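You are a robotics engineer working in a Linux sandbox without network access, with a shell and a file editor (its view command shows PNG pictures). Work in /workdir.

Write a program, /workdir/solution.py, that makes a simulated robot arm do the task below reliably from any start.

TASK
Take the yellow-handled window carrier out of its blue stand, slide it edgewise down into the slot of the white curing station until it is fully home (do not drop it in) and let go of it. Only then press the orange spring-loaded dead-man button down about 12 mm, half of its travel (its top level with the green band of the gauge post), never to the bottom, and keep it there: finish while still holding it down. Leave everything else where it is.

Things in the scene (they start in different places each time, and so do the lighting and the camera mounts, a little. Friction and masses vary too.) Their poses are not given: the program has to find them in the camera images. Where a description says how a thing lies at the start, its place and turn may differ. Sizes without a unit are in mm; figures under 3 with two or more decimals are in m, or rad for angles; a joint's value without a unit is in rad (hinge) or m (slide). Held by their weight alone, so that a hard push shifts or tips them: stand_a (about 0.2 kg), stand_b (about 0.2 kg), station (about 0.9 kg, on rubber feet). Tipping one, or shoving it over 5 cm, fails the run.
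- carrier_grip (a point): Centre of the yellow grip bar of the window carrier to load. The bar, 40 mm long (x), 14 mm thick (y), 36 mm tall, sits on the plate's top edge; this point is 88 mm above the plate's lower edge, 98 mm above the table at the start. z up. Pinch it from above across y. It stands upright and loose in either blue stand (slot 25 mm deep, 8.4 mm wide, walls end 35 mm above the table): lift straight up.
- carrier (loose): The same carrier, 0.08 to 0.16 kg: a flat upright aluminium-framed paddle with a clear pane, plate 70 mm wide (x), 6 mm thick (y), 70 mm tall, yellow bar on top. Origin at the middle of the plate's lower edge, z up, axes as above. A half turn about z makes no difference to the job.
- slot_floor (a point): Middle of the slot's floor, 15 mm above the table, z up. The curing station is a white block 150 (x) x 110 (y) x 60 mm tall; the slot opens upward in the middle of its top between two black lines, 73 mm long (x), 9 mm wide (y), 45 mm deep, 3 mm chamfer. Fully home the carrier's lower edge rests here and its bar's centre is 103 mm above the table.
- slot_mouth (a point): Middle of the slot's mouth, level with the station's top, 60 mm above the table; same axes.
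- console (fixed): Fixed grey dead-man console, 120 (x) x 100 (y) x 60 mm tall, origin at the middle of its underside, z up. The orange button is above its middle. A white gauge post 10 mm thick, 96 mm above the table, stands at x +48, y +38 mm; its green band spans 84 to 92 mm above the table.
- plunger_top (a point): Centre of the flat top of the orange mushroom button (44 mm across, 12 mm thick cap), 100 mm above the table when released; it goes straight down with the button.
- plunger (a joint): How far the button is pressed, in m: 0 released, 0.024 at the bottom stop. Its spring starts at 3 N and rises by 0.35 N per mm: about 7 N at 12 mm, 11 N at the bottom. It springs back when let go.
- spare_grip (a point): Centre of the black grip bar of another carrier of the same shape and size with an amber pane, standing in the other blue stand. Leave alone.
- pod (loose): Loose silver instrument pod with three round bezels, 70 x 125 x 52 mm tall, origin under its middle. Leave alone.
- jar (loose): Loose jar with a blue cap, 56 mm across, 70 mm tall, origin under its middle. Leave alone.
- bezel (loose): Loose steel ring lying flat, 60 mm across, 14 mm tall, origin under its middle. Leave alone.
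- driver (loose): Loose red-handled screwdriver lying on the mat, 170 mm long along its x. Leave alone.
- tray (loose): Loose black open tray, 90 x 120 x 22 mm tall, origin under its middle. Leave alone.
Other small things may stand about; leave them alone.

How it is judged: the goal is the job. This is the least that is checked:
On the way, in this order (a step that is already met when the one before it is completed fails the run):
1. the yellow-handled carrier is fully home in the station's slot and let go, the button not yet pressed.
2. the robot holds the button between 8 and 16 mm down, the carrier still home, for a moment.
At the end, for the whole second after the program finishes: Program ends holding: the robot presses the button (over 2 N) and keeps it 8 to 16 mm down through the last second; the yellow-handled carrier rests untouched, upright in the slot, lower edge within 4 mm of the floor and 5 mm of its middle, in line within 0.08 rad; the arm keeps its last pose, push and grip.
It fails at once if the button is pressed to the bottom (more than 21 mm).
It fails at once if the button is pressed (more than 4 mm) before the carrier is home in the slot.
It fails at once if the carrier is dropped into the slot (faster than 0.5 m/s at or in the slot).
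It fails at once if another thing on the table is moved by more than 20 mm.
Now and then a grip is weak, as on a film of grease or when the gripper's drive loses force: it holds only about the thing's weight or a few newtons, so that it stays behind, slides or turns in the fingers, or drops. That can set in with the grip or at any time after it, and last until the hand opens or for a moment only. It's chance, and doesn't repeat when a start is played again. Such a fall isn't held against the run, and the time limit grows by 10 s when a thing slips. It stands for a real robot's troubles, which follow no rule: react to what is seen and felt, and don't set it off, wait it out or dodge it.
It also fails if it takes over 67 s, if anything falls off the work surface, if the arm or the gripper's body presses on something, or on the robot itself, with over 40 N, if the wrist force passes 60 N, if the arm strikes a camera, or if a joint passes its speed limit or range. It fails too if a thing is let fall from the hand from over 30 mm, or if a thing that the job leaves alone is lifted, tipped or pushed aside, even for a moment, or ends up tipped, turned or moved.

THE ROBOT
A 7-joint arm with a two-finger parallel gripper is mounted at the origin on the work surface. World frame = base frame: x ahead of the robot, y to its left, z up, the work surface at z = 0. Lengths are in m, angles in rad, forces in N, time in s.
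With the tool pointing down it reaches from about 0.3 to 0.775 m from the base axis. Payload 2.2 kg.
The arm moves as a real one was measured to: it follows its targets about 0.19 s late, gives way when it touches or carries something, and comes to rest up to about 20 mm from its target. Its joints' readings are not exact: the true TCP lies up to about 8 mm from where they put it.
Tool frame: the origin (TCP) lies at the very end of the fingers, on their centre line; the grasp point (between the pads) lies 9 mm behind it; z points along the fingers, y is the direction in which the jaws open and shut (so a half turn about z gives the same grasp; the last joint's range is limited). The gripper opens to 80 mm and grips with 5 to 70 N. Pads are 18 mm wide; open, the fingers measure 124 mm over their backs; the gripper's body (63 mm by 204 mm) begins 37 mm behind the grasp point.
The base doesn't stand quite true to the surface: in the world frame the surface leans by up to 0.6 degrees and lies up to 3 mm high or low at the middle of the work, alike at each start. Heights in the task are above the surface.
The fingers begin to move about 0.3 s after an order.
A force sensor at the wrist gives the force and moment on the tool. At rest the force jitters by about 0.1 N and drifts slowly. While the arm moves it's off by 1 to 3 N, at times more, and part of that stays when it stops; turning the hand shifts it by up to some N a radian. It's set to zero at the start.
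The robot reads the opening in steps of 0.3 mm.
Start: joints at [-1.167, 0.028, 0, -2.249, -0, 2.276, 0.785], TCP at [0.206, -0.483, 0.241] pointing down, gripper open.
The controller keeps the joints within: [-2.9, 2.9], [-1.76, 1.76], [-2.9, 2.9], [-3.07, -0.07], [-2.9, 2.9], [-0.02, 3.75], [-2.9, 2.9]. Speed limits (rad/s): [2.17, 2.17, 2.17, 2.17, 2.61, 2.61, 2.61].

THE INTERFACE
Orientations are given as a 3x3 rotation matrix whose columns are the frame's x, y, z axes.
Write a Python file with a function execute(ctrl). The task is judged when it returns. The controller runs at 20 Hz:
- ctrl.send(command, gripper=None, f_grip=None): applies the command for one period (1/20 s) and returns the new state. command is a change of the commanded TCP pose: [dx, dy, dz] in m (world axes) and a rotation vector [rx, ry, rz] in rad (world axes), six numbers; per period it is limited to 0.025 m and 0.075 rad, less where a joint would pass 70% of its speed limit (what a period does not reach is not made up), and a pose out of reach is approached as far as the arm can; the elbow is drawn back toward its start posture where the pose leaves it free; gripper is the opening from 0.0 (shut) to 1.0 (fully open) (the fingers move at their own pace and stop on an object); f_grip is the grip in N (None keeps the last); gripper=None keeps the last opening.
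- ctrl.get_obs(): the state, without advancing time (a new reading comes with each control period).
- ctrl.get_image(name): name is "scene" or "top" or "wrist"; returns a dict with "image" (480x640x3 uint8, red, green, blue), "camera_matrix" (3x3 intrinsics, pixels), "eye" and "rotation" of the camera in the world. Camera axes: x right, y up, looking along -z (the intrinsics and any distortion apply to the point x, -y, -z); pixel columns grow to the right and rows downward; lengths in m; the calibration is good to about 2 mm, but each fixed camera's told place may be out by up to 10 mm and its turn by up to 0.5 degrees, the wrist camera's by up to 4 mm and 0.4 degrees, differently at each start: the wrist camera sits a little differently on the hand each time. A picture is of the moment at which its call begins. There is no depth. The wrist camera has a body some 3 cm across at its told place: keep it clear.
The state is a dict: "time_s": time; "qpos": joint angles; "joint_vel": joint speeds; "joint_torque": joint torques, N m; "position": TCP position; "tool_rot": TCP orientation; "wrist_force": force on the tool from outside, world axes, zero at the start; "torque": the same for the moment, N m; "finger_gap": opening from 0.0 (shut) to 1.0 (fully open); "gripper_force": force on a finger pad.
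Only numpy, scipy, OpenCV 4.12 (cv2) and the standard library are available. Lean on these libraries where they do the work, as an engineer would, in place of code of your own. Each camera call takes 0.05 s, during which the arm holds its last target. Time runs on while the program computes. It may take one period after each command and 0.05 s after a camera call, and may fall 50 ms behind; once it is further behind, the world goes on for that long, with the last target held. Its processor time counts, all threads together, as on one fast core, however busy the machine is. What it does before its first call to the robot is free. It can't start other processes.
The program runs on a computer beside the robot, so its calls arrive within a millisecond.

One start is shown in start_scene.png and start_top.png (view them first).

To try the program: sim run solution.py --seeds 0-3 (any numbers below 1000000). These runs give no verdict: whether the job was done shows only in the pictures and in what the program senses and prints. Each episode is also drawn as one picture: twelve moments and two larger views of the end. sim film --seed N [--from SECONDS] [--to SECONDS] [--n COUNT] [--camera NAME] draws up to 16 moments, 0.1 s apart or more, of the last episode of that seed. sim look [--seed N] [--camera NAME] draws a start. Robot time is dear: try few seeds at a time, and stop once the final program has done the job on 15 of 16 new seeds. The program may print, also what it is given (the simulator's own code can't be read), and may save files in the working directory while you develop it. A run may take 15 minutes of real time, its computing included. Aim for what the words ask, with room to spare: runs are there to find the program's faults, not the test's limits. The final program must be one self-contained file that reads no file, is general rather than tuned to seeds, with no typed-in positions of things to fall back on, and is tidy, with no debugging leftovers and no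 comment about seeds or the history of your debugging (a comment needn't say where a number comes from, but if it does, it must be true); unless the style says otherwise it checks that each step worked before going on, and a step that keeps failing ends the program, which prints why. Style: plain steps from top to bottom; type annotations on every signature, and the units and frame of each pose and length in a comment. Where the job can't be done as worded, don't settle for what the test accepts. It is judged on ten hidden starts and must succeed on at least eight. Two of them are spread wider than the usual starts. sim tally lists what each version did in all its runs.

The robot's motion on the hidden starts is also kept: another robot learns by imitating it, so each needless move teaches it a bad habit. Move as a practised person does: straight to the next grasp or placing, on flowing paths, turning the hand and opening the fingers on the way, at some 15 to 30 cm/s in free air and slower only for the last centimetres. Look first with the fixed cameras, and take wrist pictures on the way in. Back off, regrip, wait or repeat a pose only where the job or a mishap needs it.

View /workdir/start_scene.png

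View /workdir/start_top.png

```bash
cd /workdir; ls -la; sim --help; python3 -c "import numpy, scipy, cv2; print(numpy.__version__, scipy.__version__, cv2.__version__)"; nproc
```

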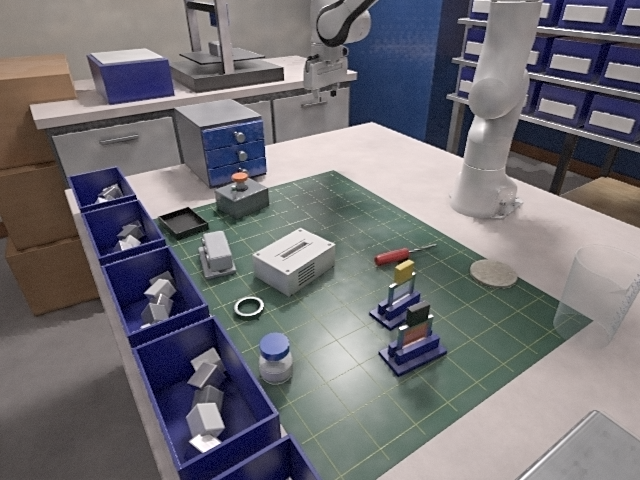

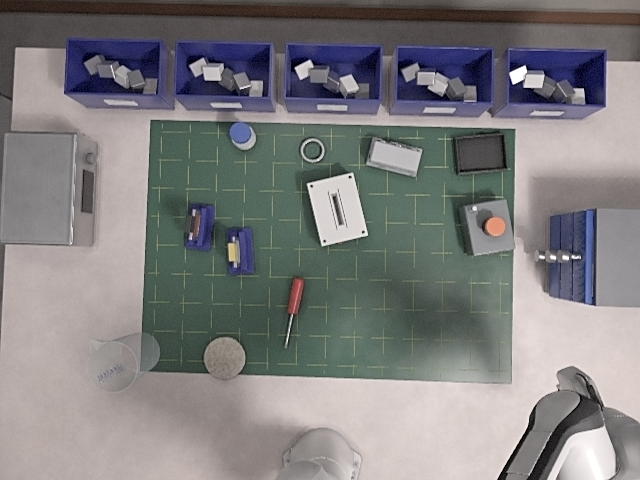

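```text
total 904
drwxr-xr-x  3 agent agent   4096 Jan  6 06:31 .
drwxr-xr-x 23 root  root    4096 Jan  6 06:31 ..
drwxr-xr-x  2 agent agent   4096 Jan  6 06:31 pics
-rw-r--r--  1 agent agent 486987 Jan  1  1970 start_scene.png
-rw-r--r--  1 agent agent 424140 Jan  1  1970 start_top.png
usage: sim [-h] {run,look,film,tally} ...

positional arguments:
  {run,look,film,tally}

options:
  -h, --help            show this help message and exit
2.3.5 1.16.1 4.12.0
4
```

```bash
cd /workdir; for c in run look film tally; do sim $c --help; done; ls pics; sim look --seed 1; sim look --seed 2 --camera wrist
```

```text
usage: sim run [-h] [--seeds SEEDS] [--film] program

positional arguments:
  program

options:
  -h, --help     show this help message and exit
  --seeds SEEDS
  --film
usage: sim look [-h] [--seed SEED] [--camera CAMERA]

options:
  -h, --help       show this help message and exit
  --seed SEED
  --camera CAMERA
usage: sim film [-h] [--seed SEED] [--from START] [--to STOP] [--n N]
                [--camera CAMERA]

options:
  -h, --help       show this help message and exit
  --seed SEED
  --from START
  --to STOP
  --n N
  --camera CAMERA
usage: sim tally [-h] [program]

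positional arguments:
  program

options:
  -h, --help  show this help message and exit
picture: /workdir/pics/look_1.png
picture: /workdir/pics/look_2.png
```

```bash
cd /workdir; mkdir -p d; cat > cap.py <<'E'
import pickle, glob, numpy as np
def execute(ctrl):
    o=ctrl.get_obs()
    d={n:ctrl.get_image(n) for n in ("top","scene","wrist")}
    d['obs']=o
    k=len(glob.glob('d/cap_*.pkl'))
    pickle.dump(d,open(f'd/cap_{k}.pkl','wb'))
    np.set_printoptions(precision=4,suppress=True)
    print(k)
    if k<2:
        print(o)
        for n in ("top","scene","wrist"): print(n,{a:b for a,b in d[n].items() if a!='image'})
E
sim run cap.py --seeds 0-11; ls d pics
```

View /workdir/pics/look_2.png

```text
seed 0: ran (1.45 s)
  peaks (forces smoothed over 0.04 s; joint_speed as a share of its limit): {'wrist_N': 0.05, 'joint_speed': 0.0}
  printed:
    2
seed 1: ran (1.45 s)
  peaks (forces smoothed over 0.04 s; joint_speed as a share of its limit): {'wrist_N': 0.05, 'joint_speed': 0.0}
  printed:
    1
    {'time_s': 0.0, 'qpos': array([-1.1671,  0.0327,  0.0001, -2.248 , -0.    ,  2.2763,  0.7854]), 'joint_vel': array([-0.0011, -0.0002,  0.001 ,  0.0007,  0.0005,  0.0005,  0.0005]), 'joint_torque': array([  0.0713, -29.8224,   0.1453,  21.3292,   0.504 ,   2.4125,
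            -0.017 ]), 'position': array([ 0.2062, -0.4826,  0.2389]), 'tool_rot': array([[ 0.3929, -0.9196, -0.0017],
           [-0.9196, -0.3929,  0.004 ],
           [-0.0043,  0.    , -1.    ]]), 'wrist_force': array([0., 0., 0.]), 'torque': array([ 0.0051, -0.0118,  0.0035]), 'gripper_force': 0.0, 'finger_gap': 0.999167701863354}
    top {'camera_matrix': array([[504.6012,   0.    , 320.3285],
           [  0.    , 504.6012, 234.0732],
           [  0.    ,   0.    ,   1.    ]]), 'eye': array([0.4629, 0.006 , 1.2444]), 'rotation': array([[-0.02  ,  0.9973, -0.0707],
           [-0.9998, -0.0206, -0.0075],
           [-0.0089,  0.0705,  0.9975]])}
    scene {'camera_matrix': array([[423.7419,   0.    , 324.8638],
           [  0.    , 423.7419, 239.3779],
           [  0.    ,   0.    ,   1.    ]]), 'eye': array([0.9784, 0.6308, 0.5551]), 'rotation': array([[-0.8188, -0.3025,  0.4879],
           [ 0.5739, -0.4516,  0.6832],
           [ 0.0137,  0.8394,  0.5433]])}
    wrist {'camera_matrix': array([[406.2004,   0.    , 319.8708],
           [  0.    , 406.2004, 240.614 ],
           [  0.    ,   0.    ,   1.    ]]), 'eye': array([ 0.2386, -0.556 ,  0.3304]), 'rotation': array([[-0.9197,  0.3647,  0.1456],
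           [-0.3926, -0.855 , -0.3389],
           [ 0.0009, -0.3688,  0.9295]])}
seed 2: ran (1.45 s)
  peaks (forces smoothed over 0.04 s; joint_speed as a share of its limit): {'wrist_N': 0.05, 'joint_speed': 0.0}
  printed:
    0
    {'time_s': 0.0, 'qpos': array([-1.1671,  0.0327,  0.0001, -2.248 , -0.    ,  2.2763,  0.7854]), 'joint_vel': array([ 0.0008,  0.0003,  0.0004, -0.0013,  0.0003, -0.0001,  0.0002]), 'joint_torque': array([  0.0661, -29.8536,   0.0946,  21.2885,   0.4831,   2.4017,
            -0.0531]), 'position': array([ 0.2062, -0.4826,  0.2389]), 'tool_rot': array([[ 0.3929, -0.9196, -0.0017],
           [-0.9196, -0.3929,  0.004 ],
           [-0.0043,  0.    , -1.    ]]), 'wrist_force': array([0., 0., 0.]), 'torque': array([ 0.0013,  0.0067, -0.0037]), 'gripper_force': 0.0, 'finger_gap': 0.999167701863354}
    top {'camera_matrix': array([[504.6012,   0.    , 320.3285],
           [  0.    , 504.6012, 234.0732],
           [  0.    ,   0.    ,   1.    ]]), 'eye': array([0.4779, 0.021 , 1.2542]), 'rotation': array([[ 0.0141,  0.9976, -0.0678],
           [-0.9997,  0.0154,  0.0195],
           [ 0.0205,  0.0675,  0.9975]])}
    scene {'camera_matrix': array([[423.7419,   0.    , 324.8638],
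           [  0.    , 423.7419, 239.3779],
           [  0.    ,   0.    ,   1.    ]]), 'eye': array([0.992 , 0.6603, 0.5791]), 'rotation': array([[-0.8273, -0.3138,  0.466 ],
           [ 0.5617, -0.4418,  0.6995],
           [-0.0136,  0.8404,  0.5417]])}
    wrist {'camera_matrix': array([[406.2004,   0.    , 319.8708],
           [  0.    , 406.2004, 240.614 ],
           [  0.    ,   0.    ,   1.    ]]), 'eye': array([ 0.2386, -0.556 ,  0.3304]), 'rotation': array([[-0.9197,  0.3647,  0.1456],
           [-0.3926, -0.855 , -0.3389],
           [ 0.0009, -0.3688,  0.9295]])}
seed 3: ran (1.45 s)
  peaks (forces smoothed over 0.04 s; joint_speed as a share of its limit): {'wrist_N': 0.05, 'joint_speed': 0.0}
  printed:
    3
seed 4: ran (1.45 s)
  peaks (forces smoothed over 0.04 s; joint_speed as a share of its limit): {'wrist_N': 0.05, 'joint_speed': 0.0}
  printed:
    4
seed 5: ran (1.45 s)
  peaks (forces smoothed over 0.04 s; joint_speed as a share of its limit): {'wrist_N': 0.05, 'joint_speed': 0.0}
  printed:
    5
seed 6: ran (1.45 s)
  peaks (forces smoothed over 0.04 s; joint_speed as a share of its limit): {'wrist_N': 0.05, 'joint_speed': 0.0}
  printed:
    7
seed 7: ran (1.45 s)
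  peaks (forces smoothed over 0.04 s; joint_speed as a share of its limit): {'wrist_N': 0.05, 'joint_speed': 0.0}
  printed:
    6
seed 8: ran (1.45 s)
  peaks (forces smoothed over 0.04 s; joint_speed as a share of its limit): {'wrist_N': 0.05, 'joint_speed': 0.0}
  printed:
    9
seed 9: ran (1.45 s)
  peaks (forces smoothed over 0.04 s; joint_speed as a share of its limit): {'wrist_N': 0.05, 'joint_speed': 0.0}
  printed:
    8
seed 10: ran (1.45 s)
  peaks (forces smoothed over 0.04 s; joint_speed as a share of its limit): {'wrist_N': 0.05, 'joint_speed': 0.0}
  printed:
    10
seed 11: ran (1.45 s)
  peaks (forces smoothed over 0.04 s; joint_speed as a share of its limit): {'wrist_N': 0.05, 'joint_speed': 0.0}
  printed:
    11
12 run
d:
cap_0.pkl
cap_1.pkl
cap_10.pkl
cap_11.pkl
cap_2.pkl
cap_3.pkl
cap_4.pkl
cap_5.pkl
cap_6.pkl
cap_7.pkl
cap_8.pkl
cap_9.pkl

pics:
look_1.png
look_2.png
```

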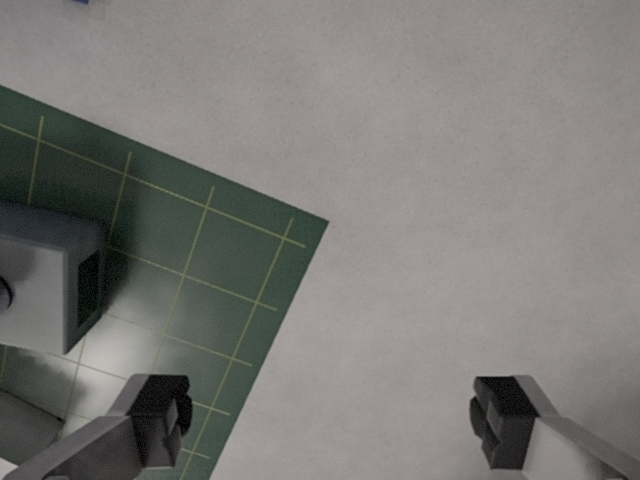

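```bash
cd /workdir; cat > mont.py <<'E'
import pickle,cv2,numpy as np
for n in ('top','scene'):
    ims=[pickle.load(open(f'd/cap_{k}.pkl','rb'))[n]['image'][:,:,::-1] for k in range(12)]
    cv2.imwrite(f'm_{n}.png',np.vstack([np.hstack(ims[i*3:i*3+3]) for i in range(4)]))
E
python3 mont.py
```

View /workdir/m_top.png

View /workdir/m_scene.png

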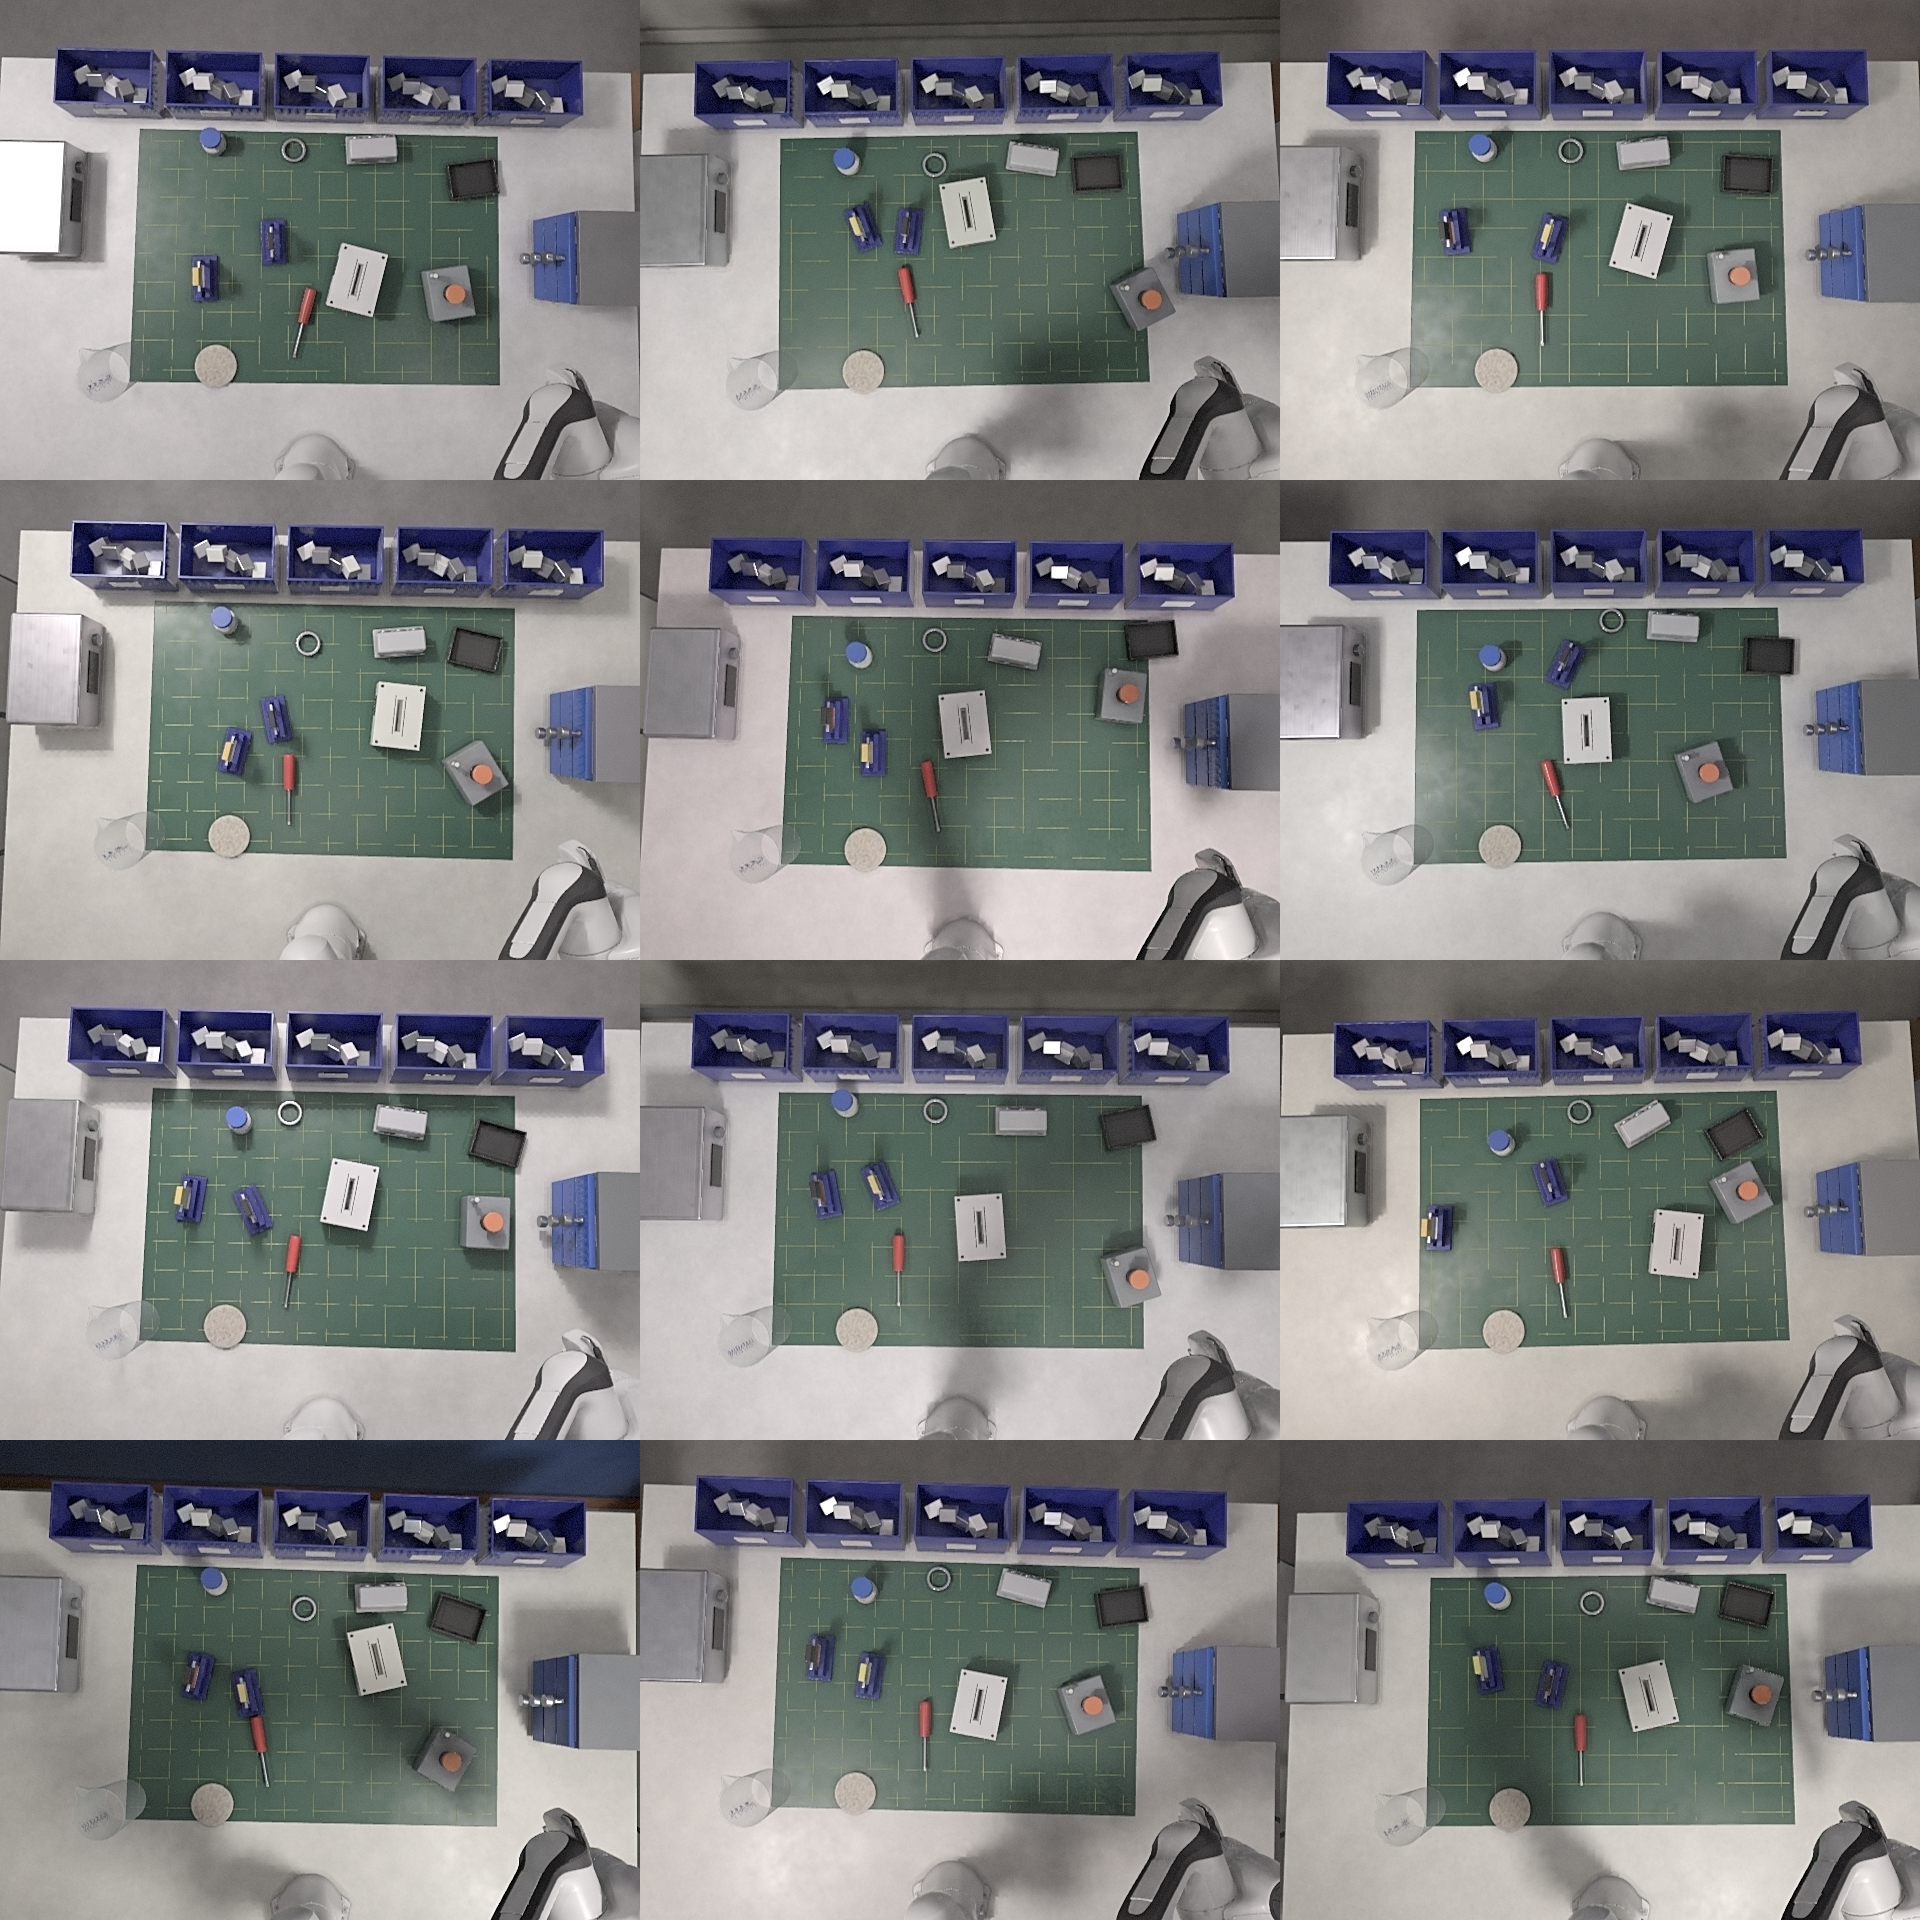

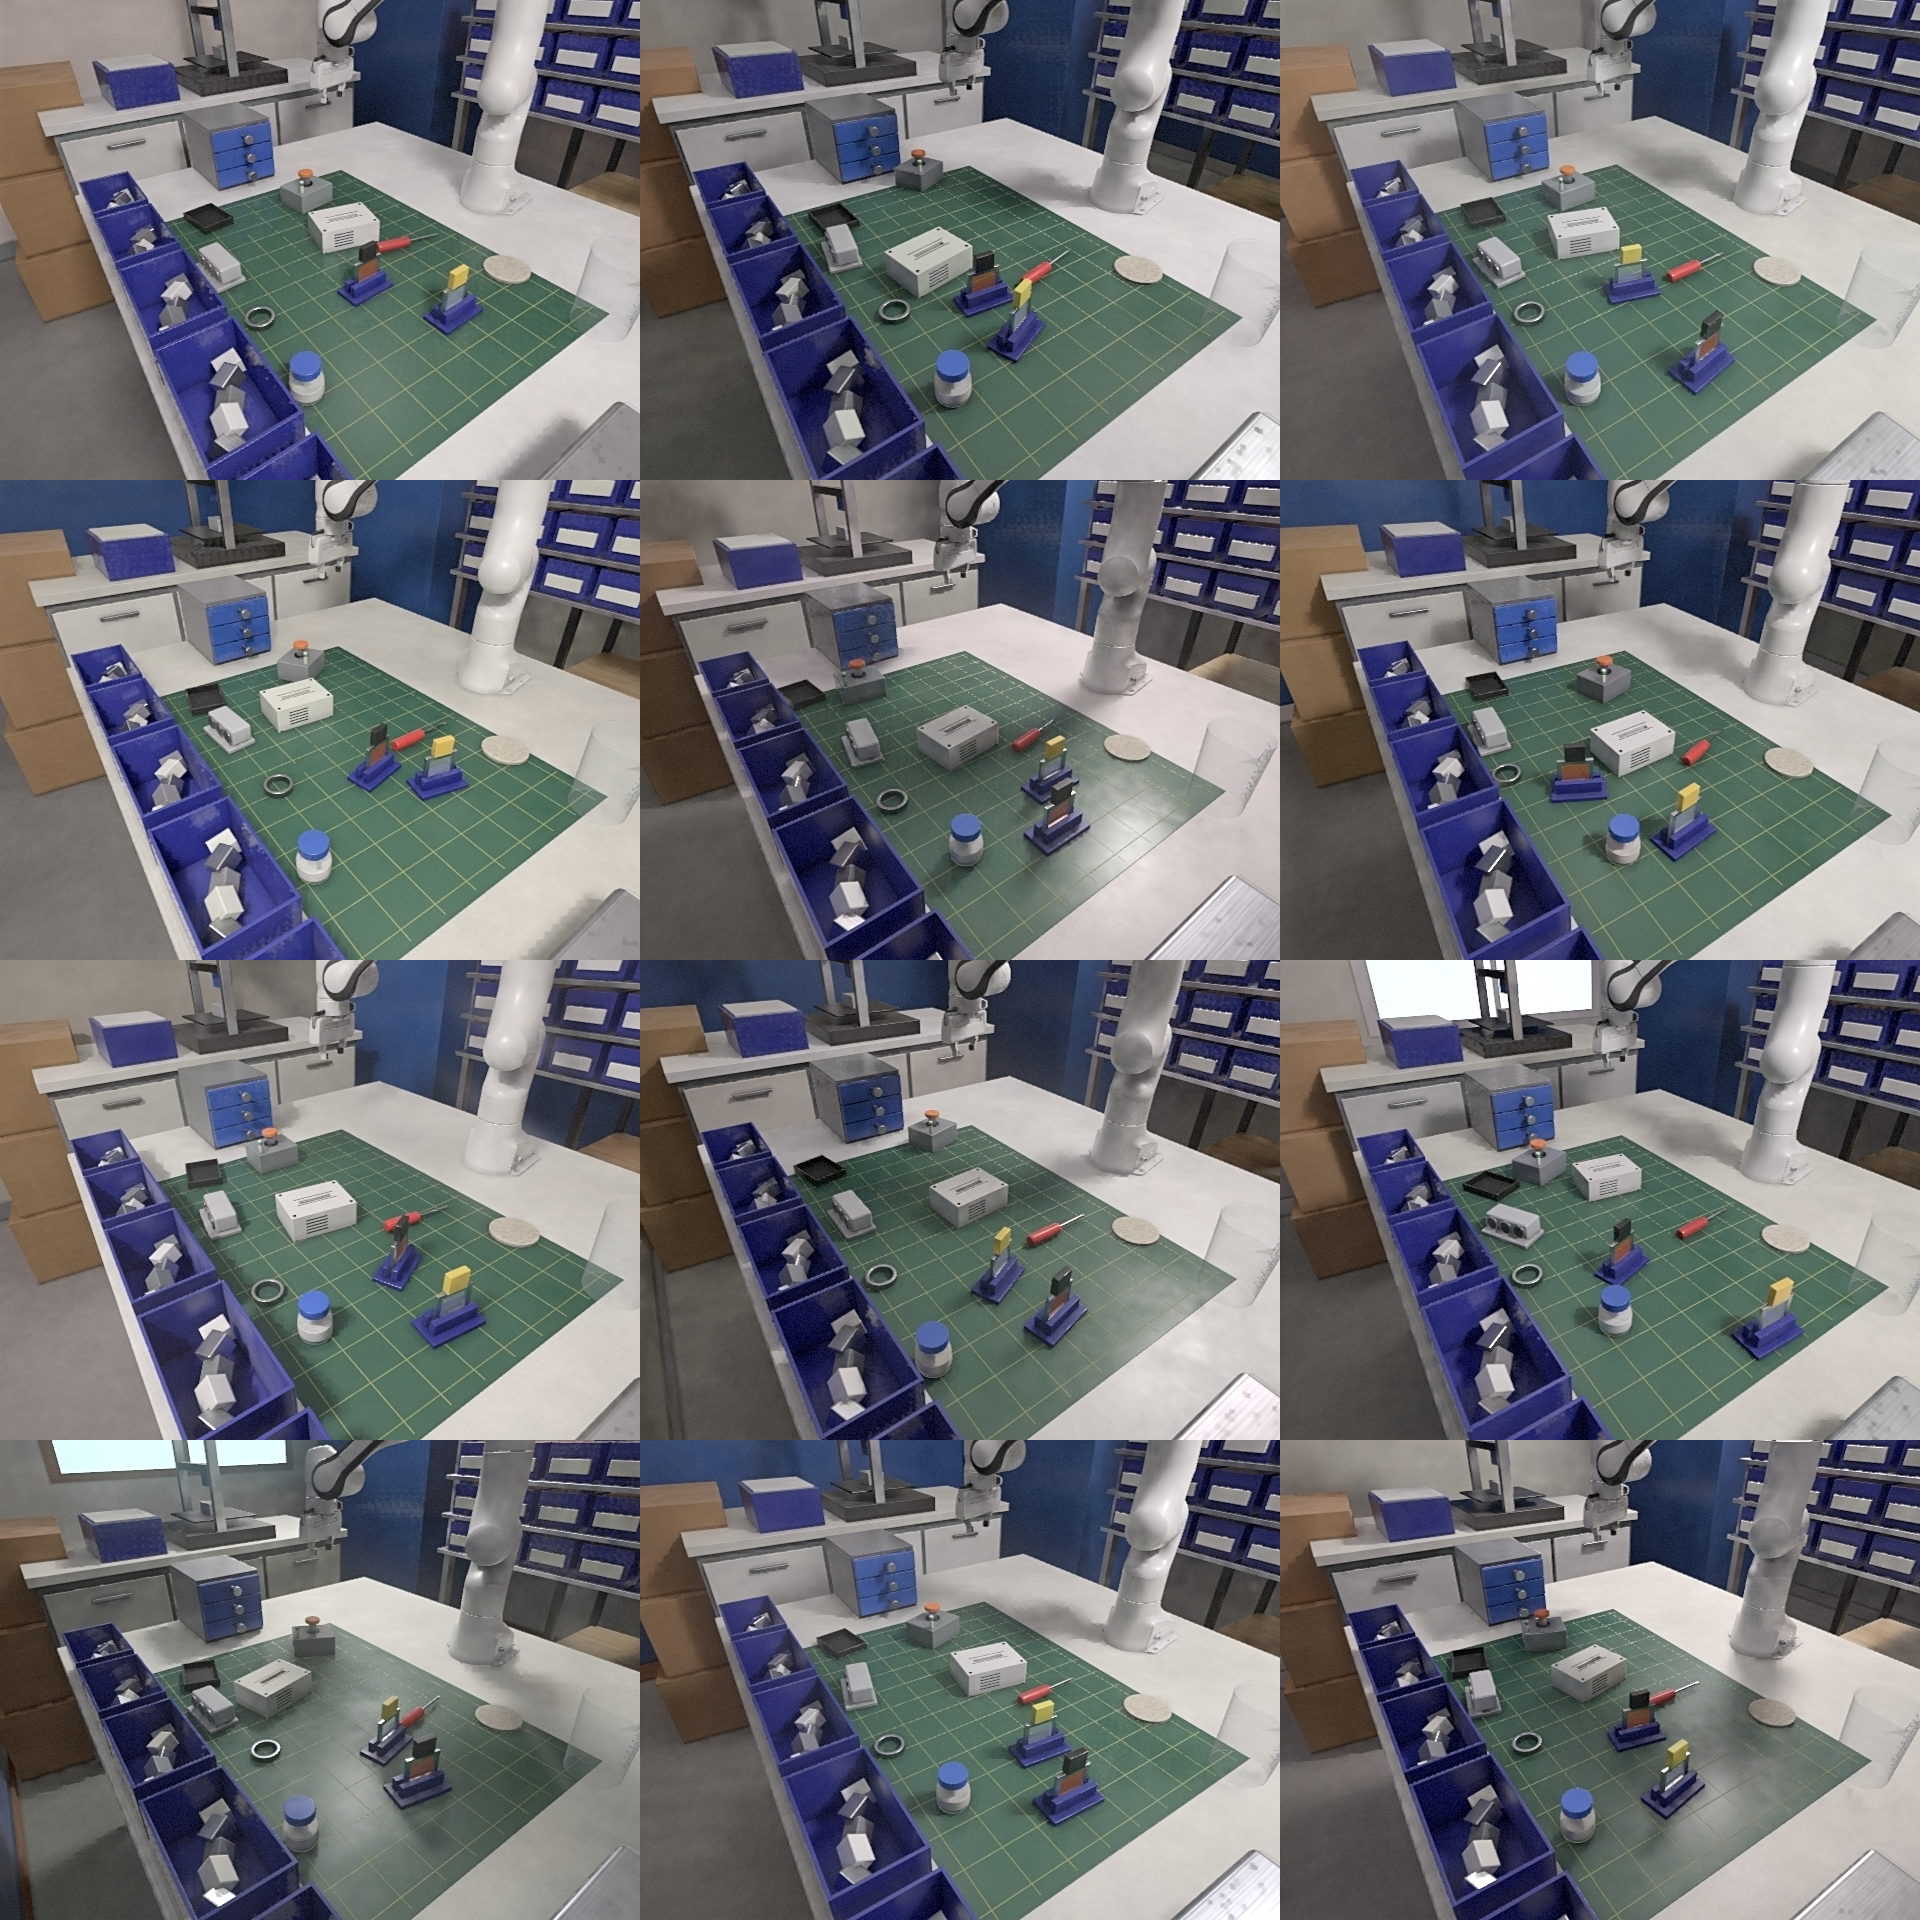

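```bash
cd /workdir; cat > coarse.py <<'E'
import pickle,cv2,numpy as np
def rays(v,px):
    K=v['camera_matrix']; px=np.atleast_2d(px)
    d=np.c_[(px[:,0]-K[0,2])/K[0,0],-(px[:,1]-K[1,2])/K[1,1],-np.ones(len(px))]
    return d@v['rotation'].T
def plane(v,px,z):
    d=rays(v,px); return v['eye']+d*((z-v['eye'][2])/d[:,2:3])
def blobs(v,mask,z):
    out=[]
    for c in cv2.findContours(mask.astype(np.uint8),cv2.RETR_EXTERNAL,cv2.CHAIN_APPROX_NONE)[0]:
        if len(c)<12: continue
        p=plane(v,c[:,0].astype(float),z)[:,:2]
        (x,y),(a,b),t=cv2.minAreaRect((p*1000).astype(np.float32))
        if a<b: a,b,t=b,a,t+90
        t=(t+90)%180-90
        out.append((x/1000,y/1000,a,b,np.radians(t),cv2.contourArea((p*1000).astype(np.float32))/(a*b+1e-6),c[:,0].mean(0)))
    return out
def coarse(v):
    hsv=cv2.cvtColor(cv2.GaussianBlur(v['image'],(3,3),0),cv2.COLOR_RGB2HSV).astype(int)
    h,s,V=hsv.transpose(2,0,1)
    Y=[b for b in blobs(v,(h>=18)&(h<=34)&(s>80)&(V>90),0.108) if 28<b[2]<60 and 8<b[3]<40]
    O=[b for b in blobs(v,(h>=4)&(h<=16)&(s>100)&(V>90),0.097) if 34<b[2]<56 and 34<b[3]<56]
    S=[b for b in blobs(v,(s<40)&(V>130),0.06) if 135<b[2]<175 and 95<b[3]<135]
    return Y,O,S
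if __name__=='__main__':
    np.set_printoptions(precision=3,suppress=True)
    rows=[]
    for k in range(12):
        v=pickle.load(open(f'd/cap_{k}.pkl','rb'))['top']
        r=[]
        for n,L in zip('YOS',coarse(v)):
            print(k,n,[np.array(b[:6]) for b in L])
            c=L[0][6].astype(int) if L else (100,100); w=50 if n=='S' else 25
            cr=v['image'][c[1]-w:c[1]+w,c[0]-w:c[0]+w,::-1]
            r.append(cv2.resize(cr,(250,250),interpolation=cv2.INTER_CUBIC))
        rows.append(np.hstack(r))
    cv2.imwrite('m.png',np.hstack([np.vstack(rows[:6]),np.vstack(rows[6:])]))
E
python3 coarse.py
```

View /workdir/m.png

```text
0 Y [array([ 0.456,  0.276, 31.338, 13.195,  0.113,  0.688])]
0 O [array([ 0.425, -0.314, 34.597, 34.358,  1.568,  0.812])]
0 S []
1 Y []
1 O [array([ 0.389, -0.412, 35.977, 35.909, -0.045,  0.816])]
1 S [array([  0.599,  -0.002, 152.961, 111.56 ,   0.151,   0.953])]
2 Y []
2 O []
2 S [array([  0.062,  -0.592, 152.694, 127.691,   1.562,   0.61 ])]
3 Y [array([ 0.443,  0.226, 28.549, 11.61 , -0.216,  0.74 ])]
3 O [array([ 0.403, -0.353, 36.667, 35.518,  0.804,  0.761])]
3 S [array([  0.535,  -0.164, 153.468, 117.482,  -0.091,   0.954])]
4 Y []
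4 O [array([ 0.602, -0.366, 37.47 , 35.003, -0.784,  0.76 ])]
4 S []
5 Y [array([ 0.575,  0.279, 29.52 , 12.254,  0.136,  0.751])]
5 O []
5 S [array([  0.043,  -0.659, 153.51 , 129.146,  -0.055,   0.363])]
6 Y [array([ 0.532,  0.332, 29.316, 13.513,  0.053,  0.76 ])]
6 O []
6 S []
7 Y []
7 O []
7 S [array([  0.057,  -0.6  , 149.339, 110.362,  -1.557,   0.696]), array([  0.479,  -0.054, 151.269, 111.891,   0.084,   0.959])]
8 Y [array([ 0.496,  0.4  , 33.85 , 15.836, -0.004,  0.723])]
8 O []
8 S []
9 Y []
9 O []
9 S [array([  0.057,  -0.606, 146.624, 128.281,  -1.558,   0.694]), array([  0.589,  -0.145, 151.432, 111.984,   0.24 ,   0.957])]
10 Y []
10 O []
10 S [array([  0.457,  -0.05 , 152.273, 112.431,  -0.168,   0.96 ])]
11 Y []
11 O [array([ 0.496, -0.349, 38.799, 34.254,  1.565,  0.796])]
11 S [array([  0.493,  -0.096, 150.684, 112.109,   0.231,   0.951])]
```

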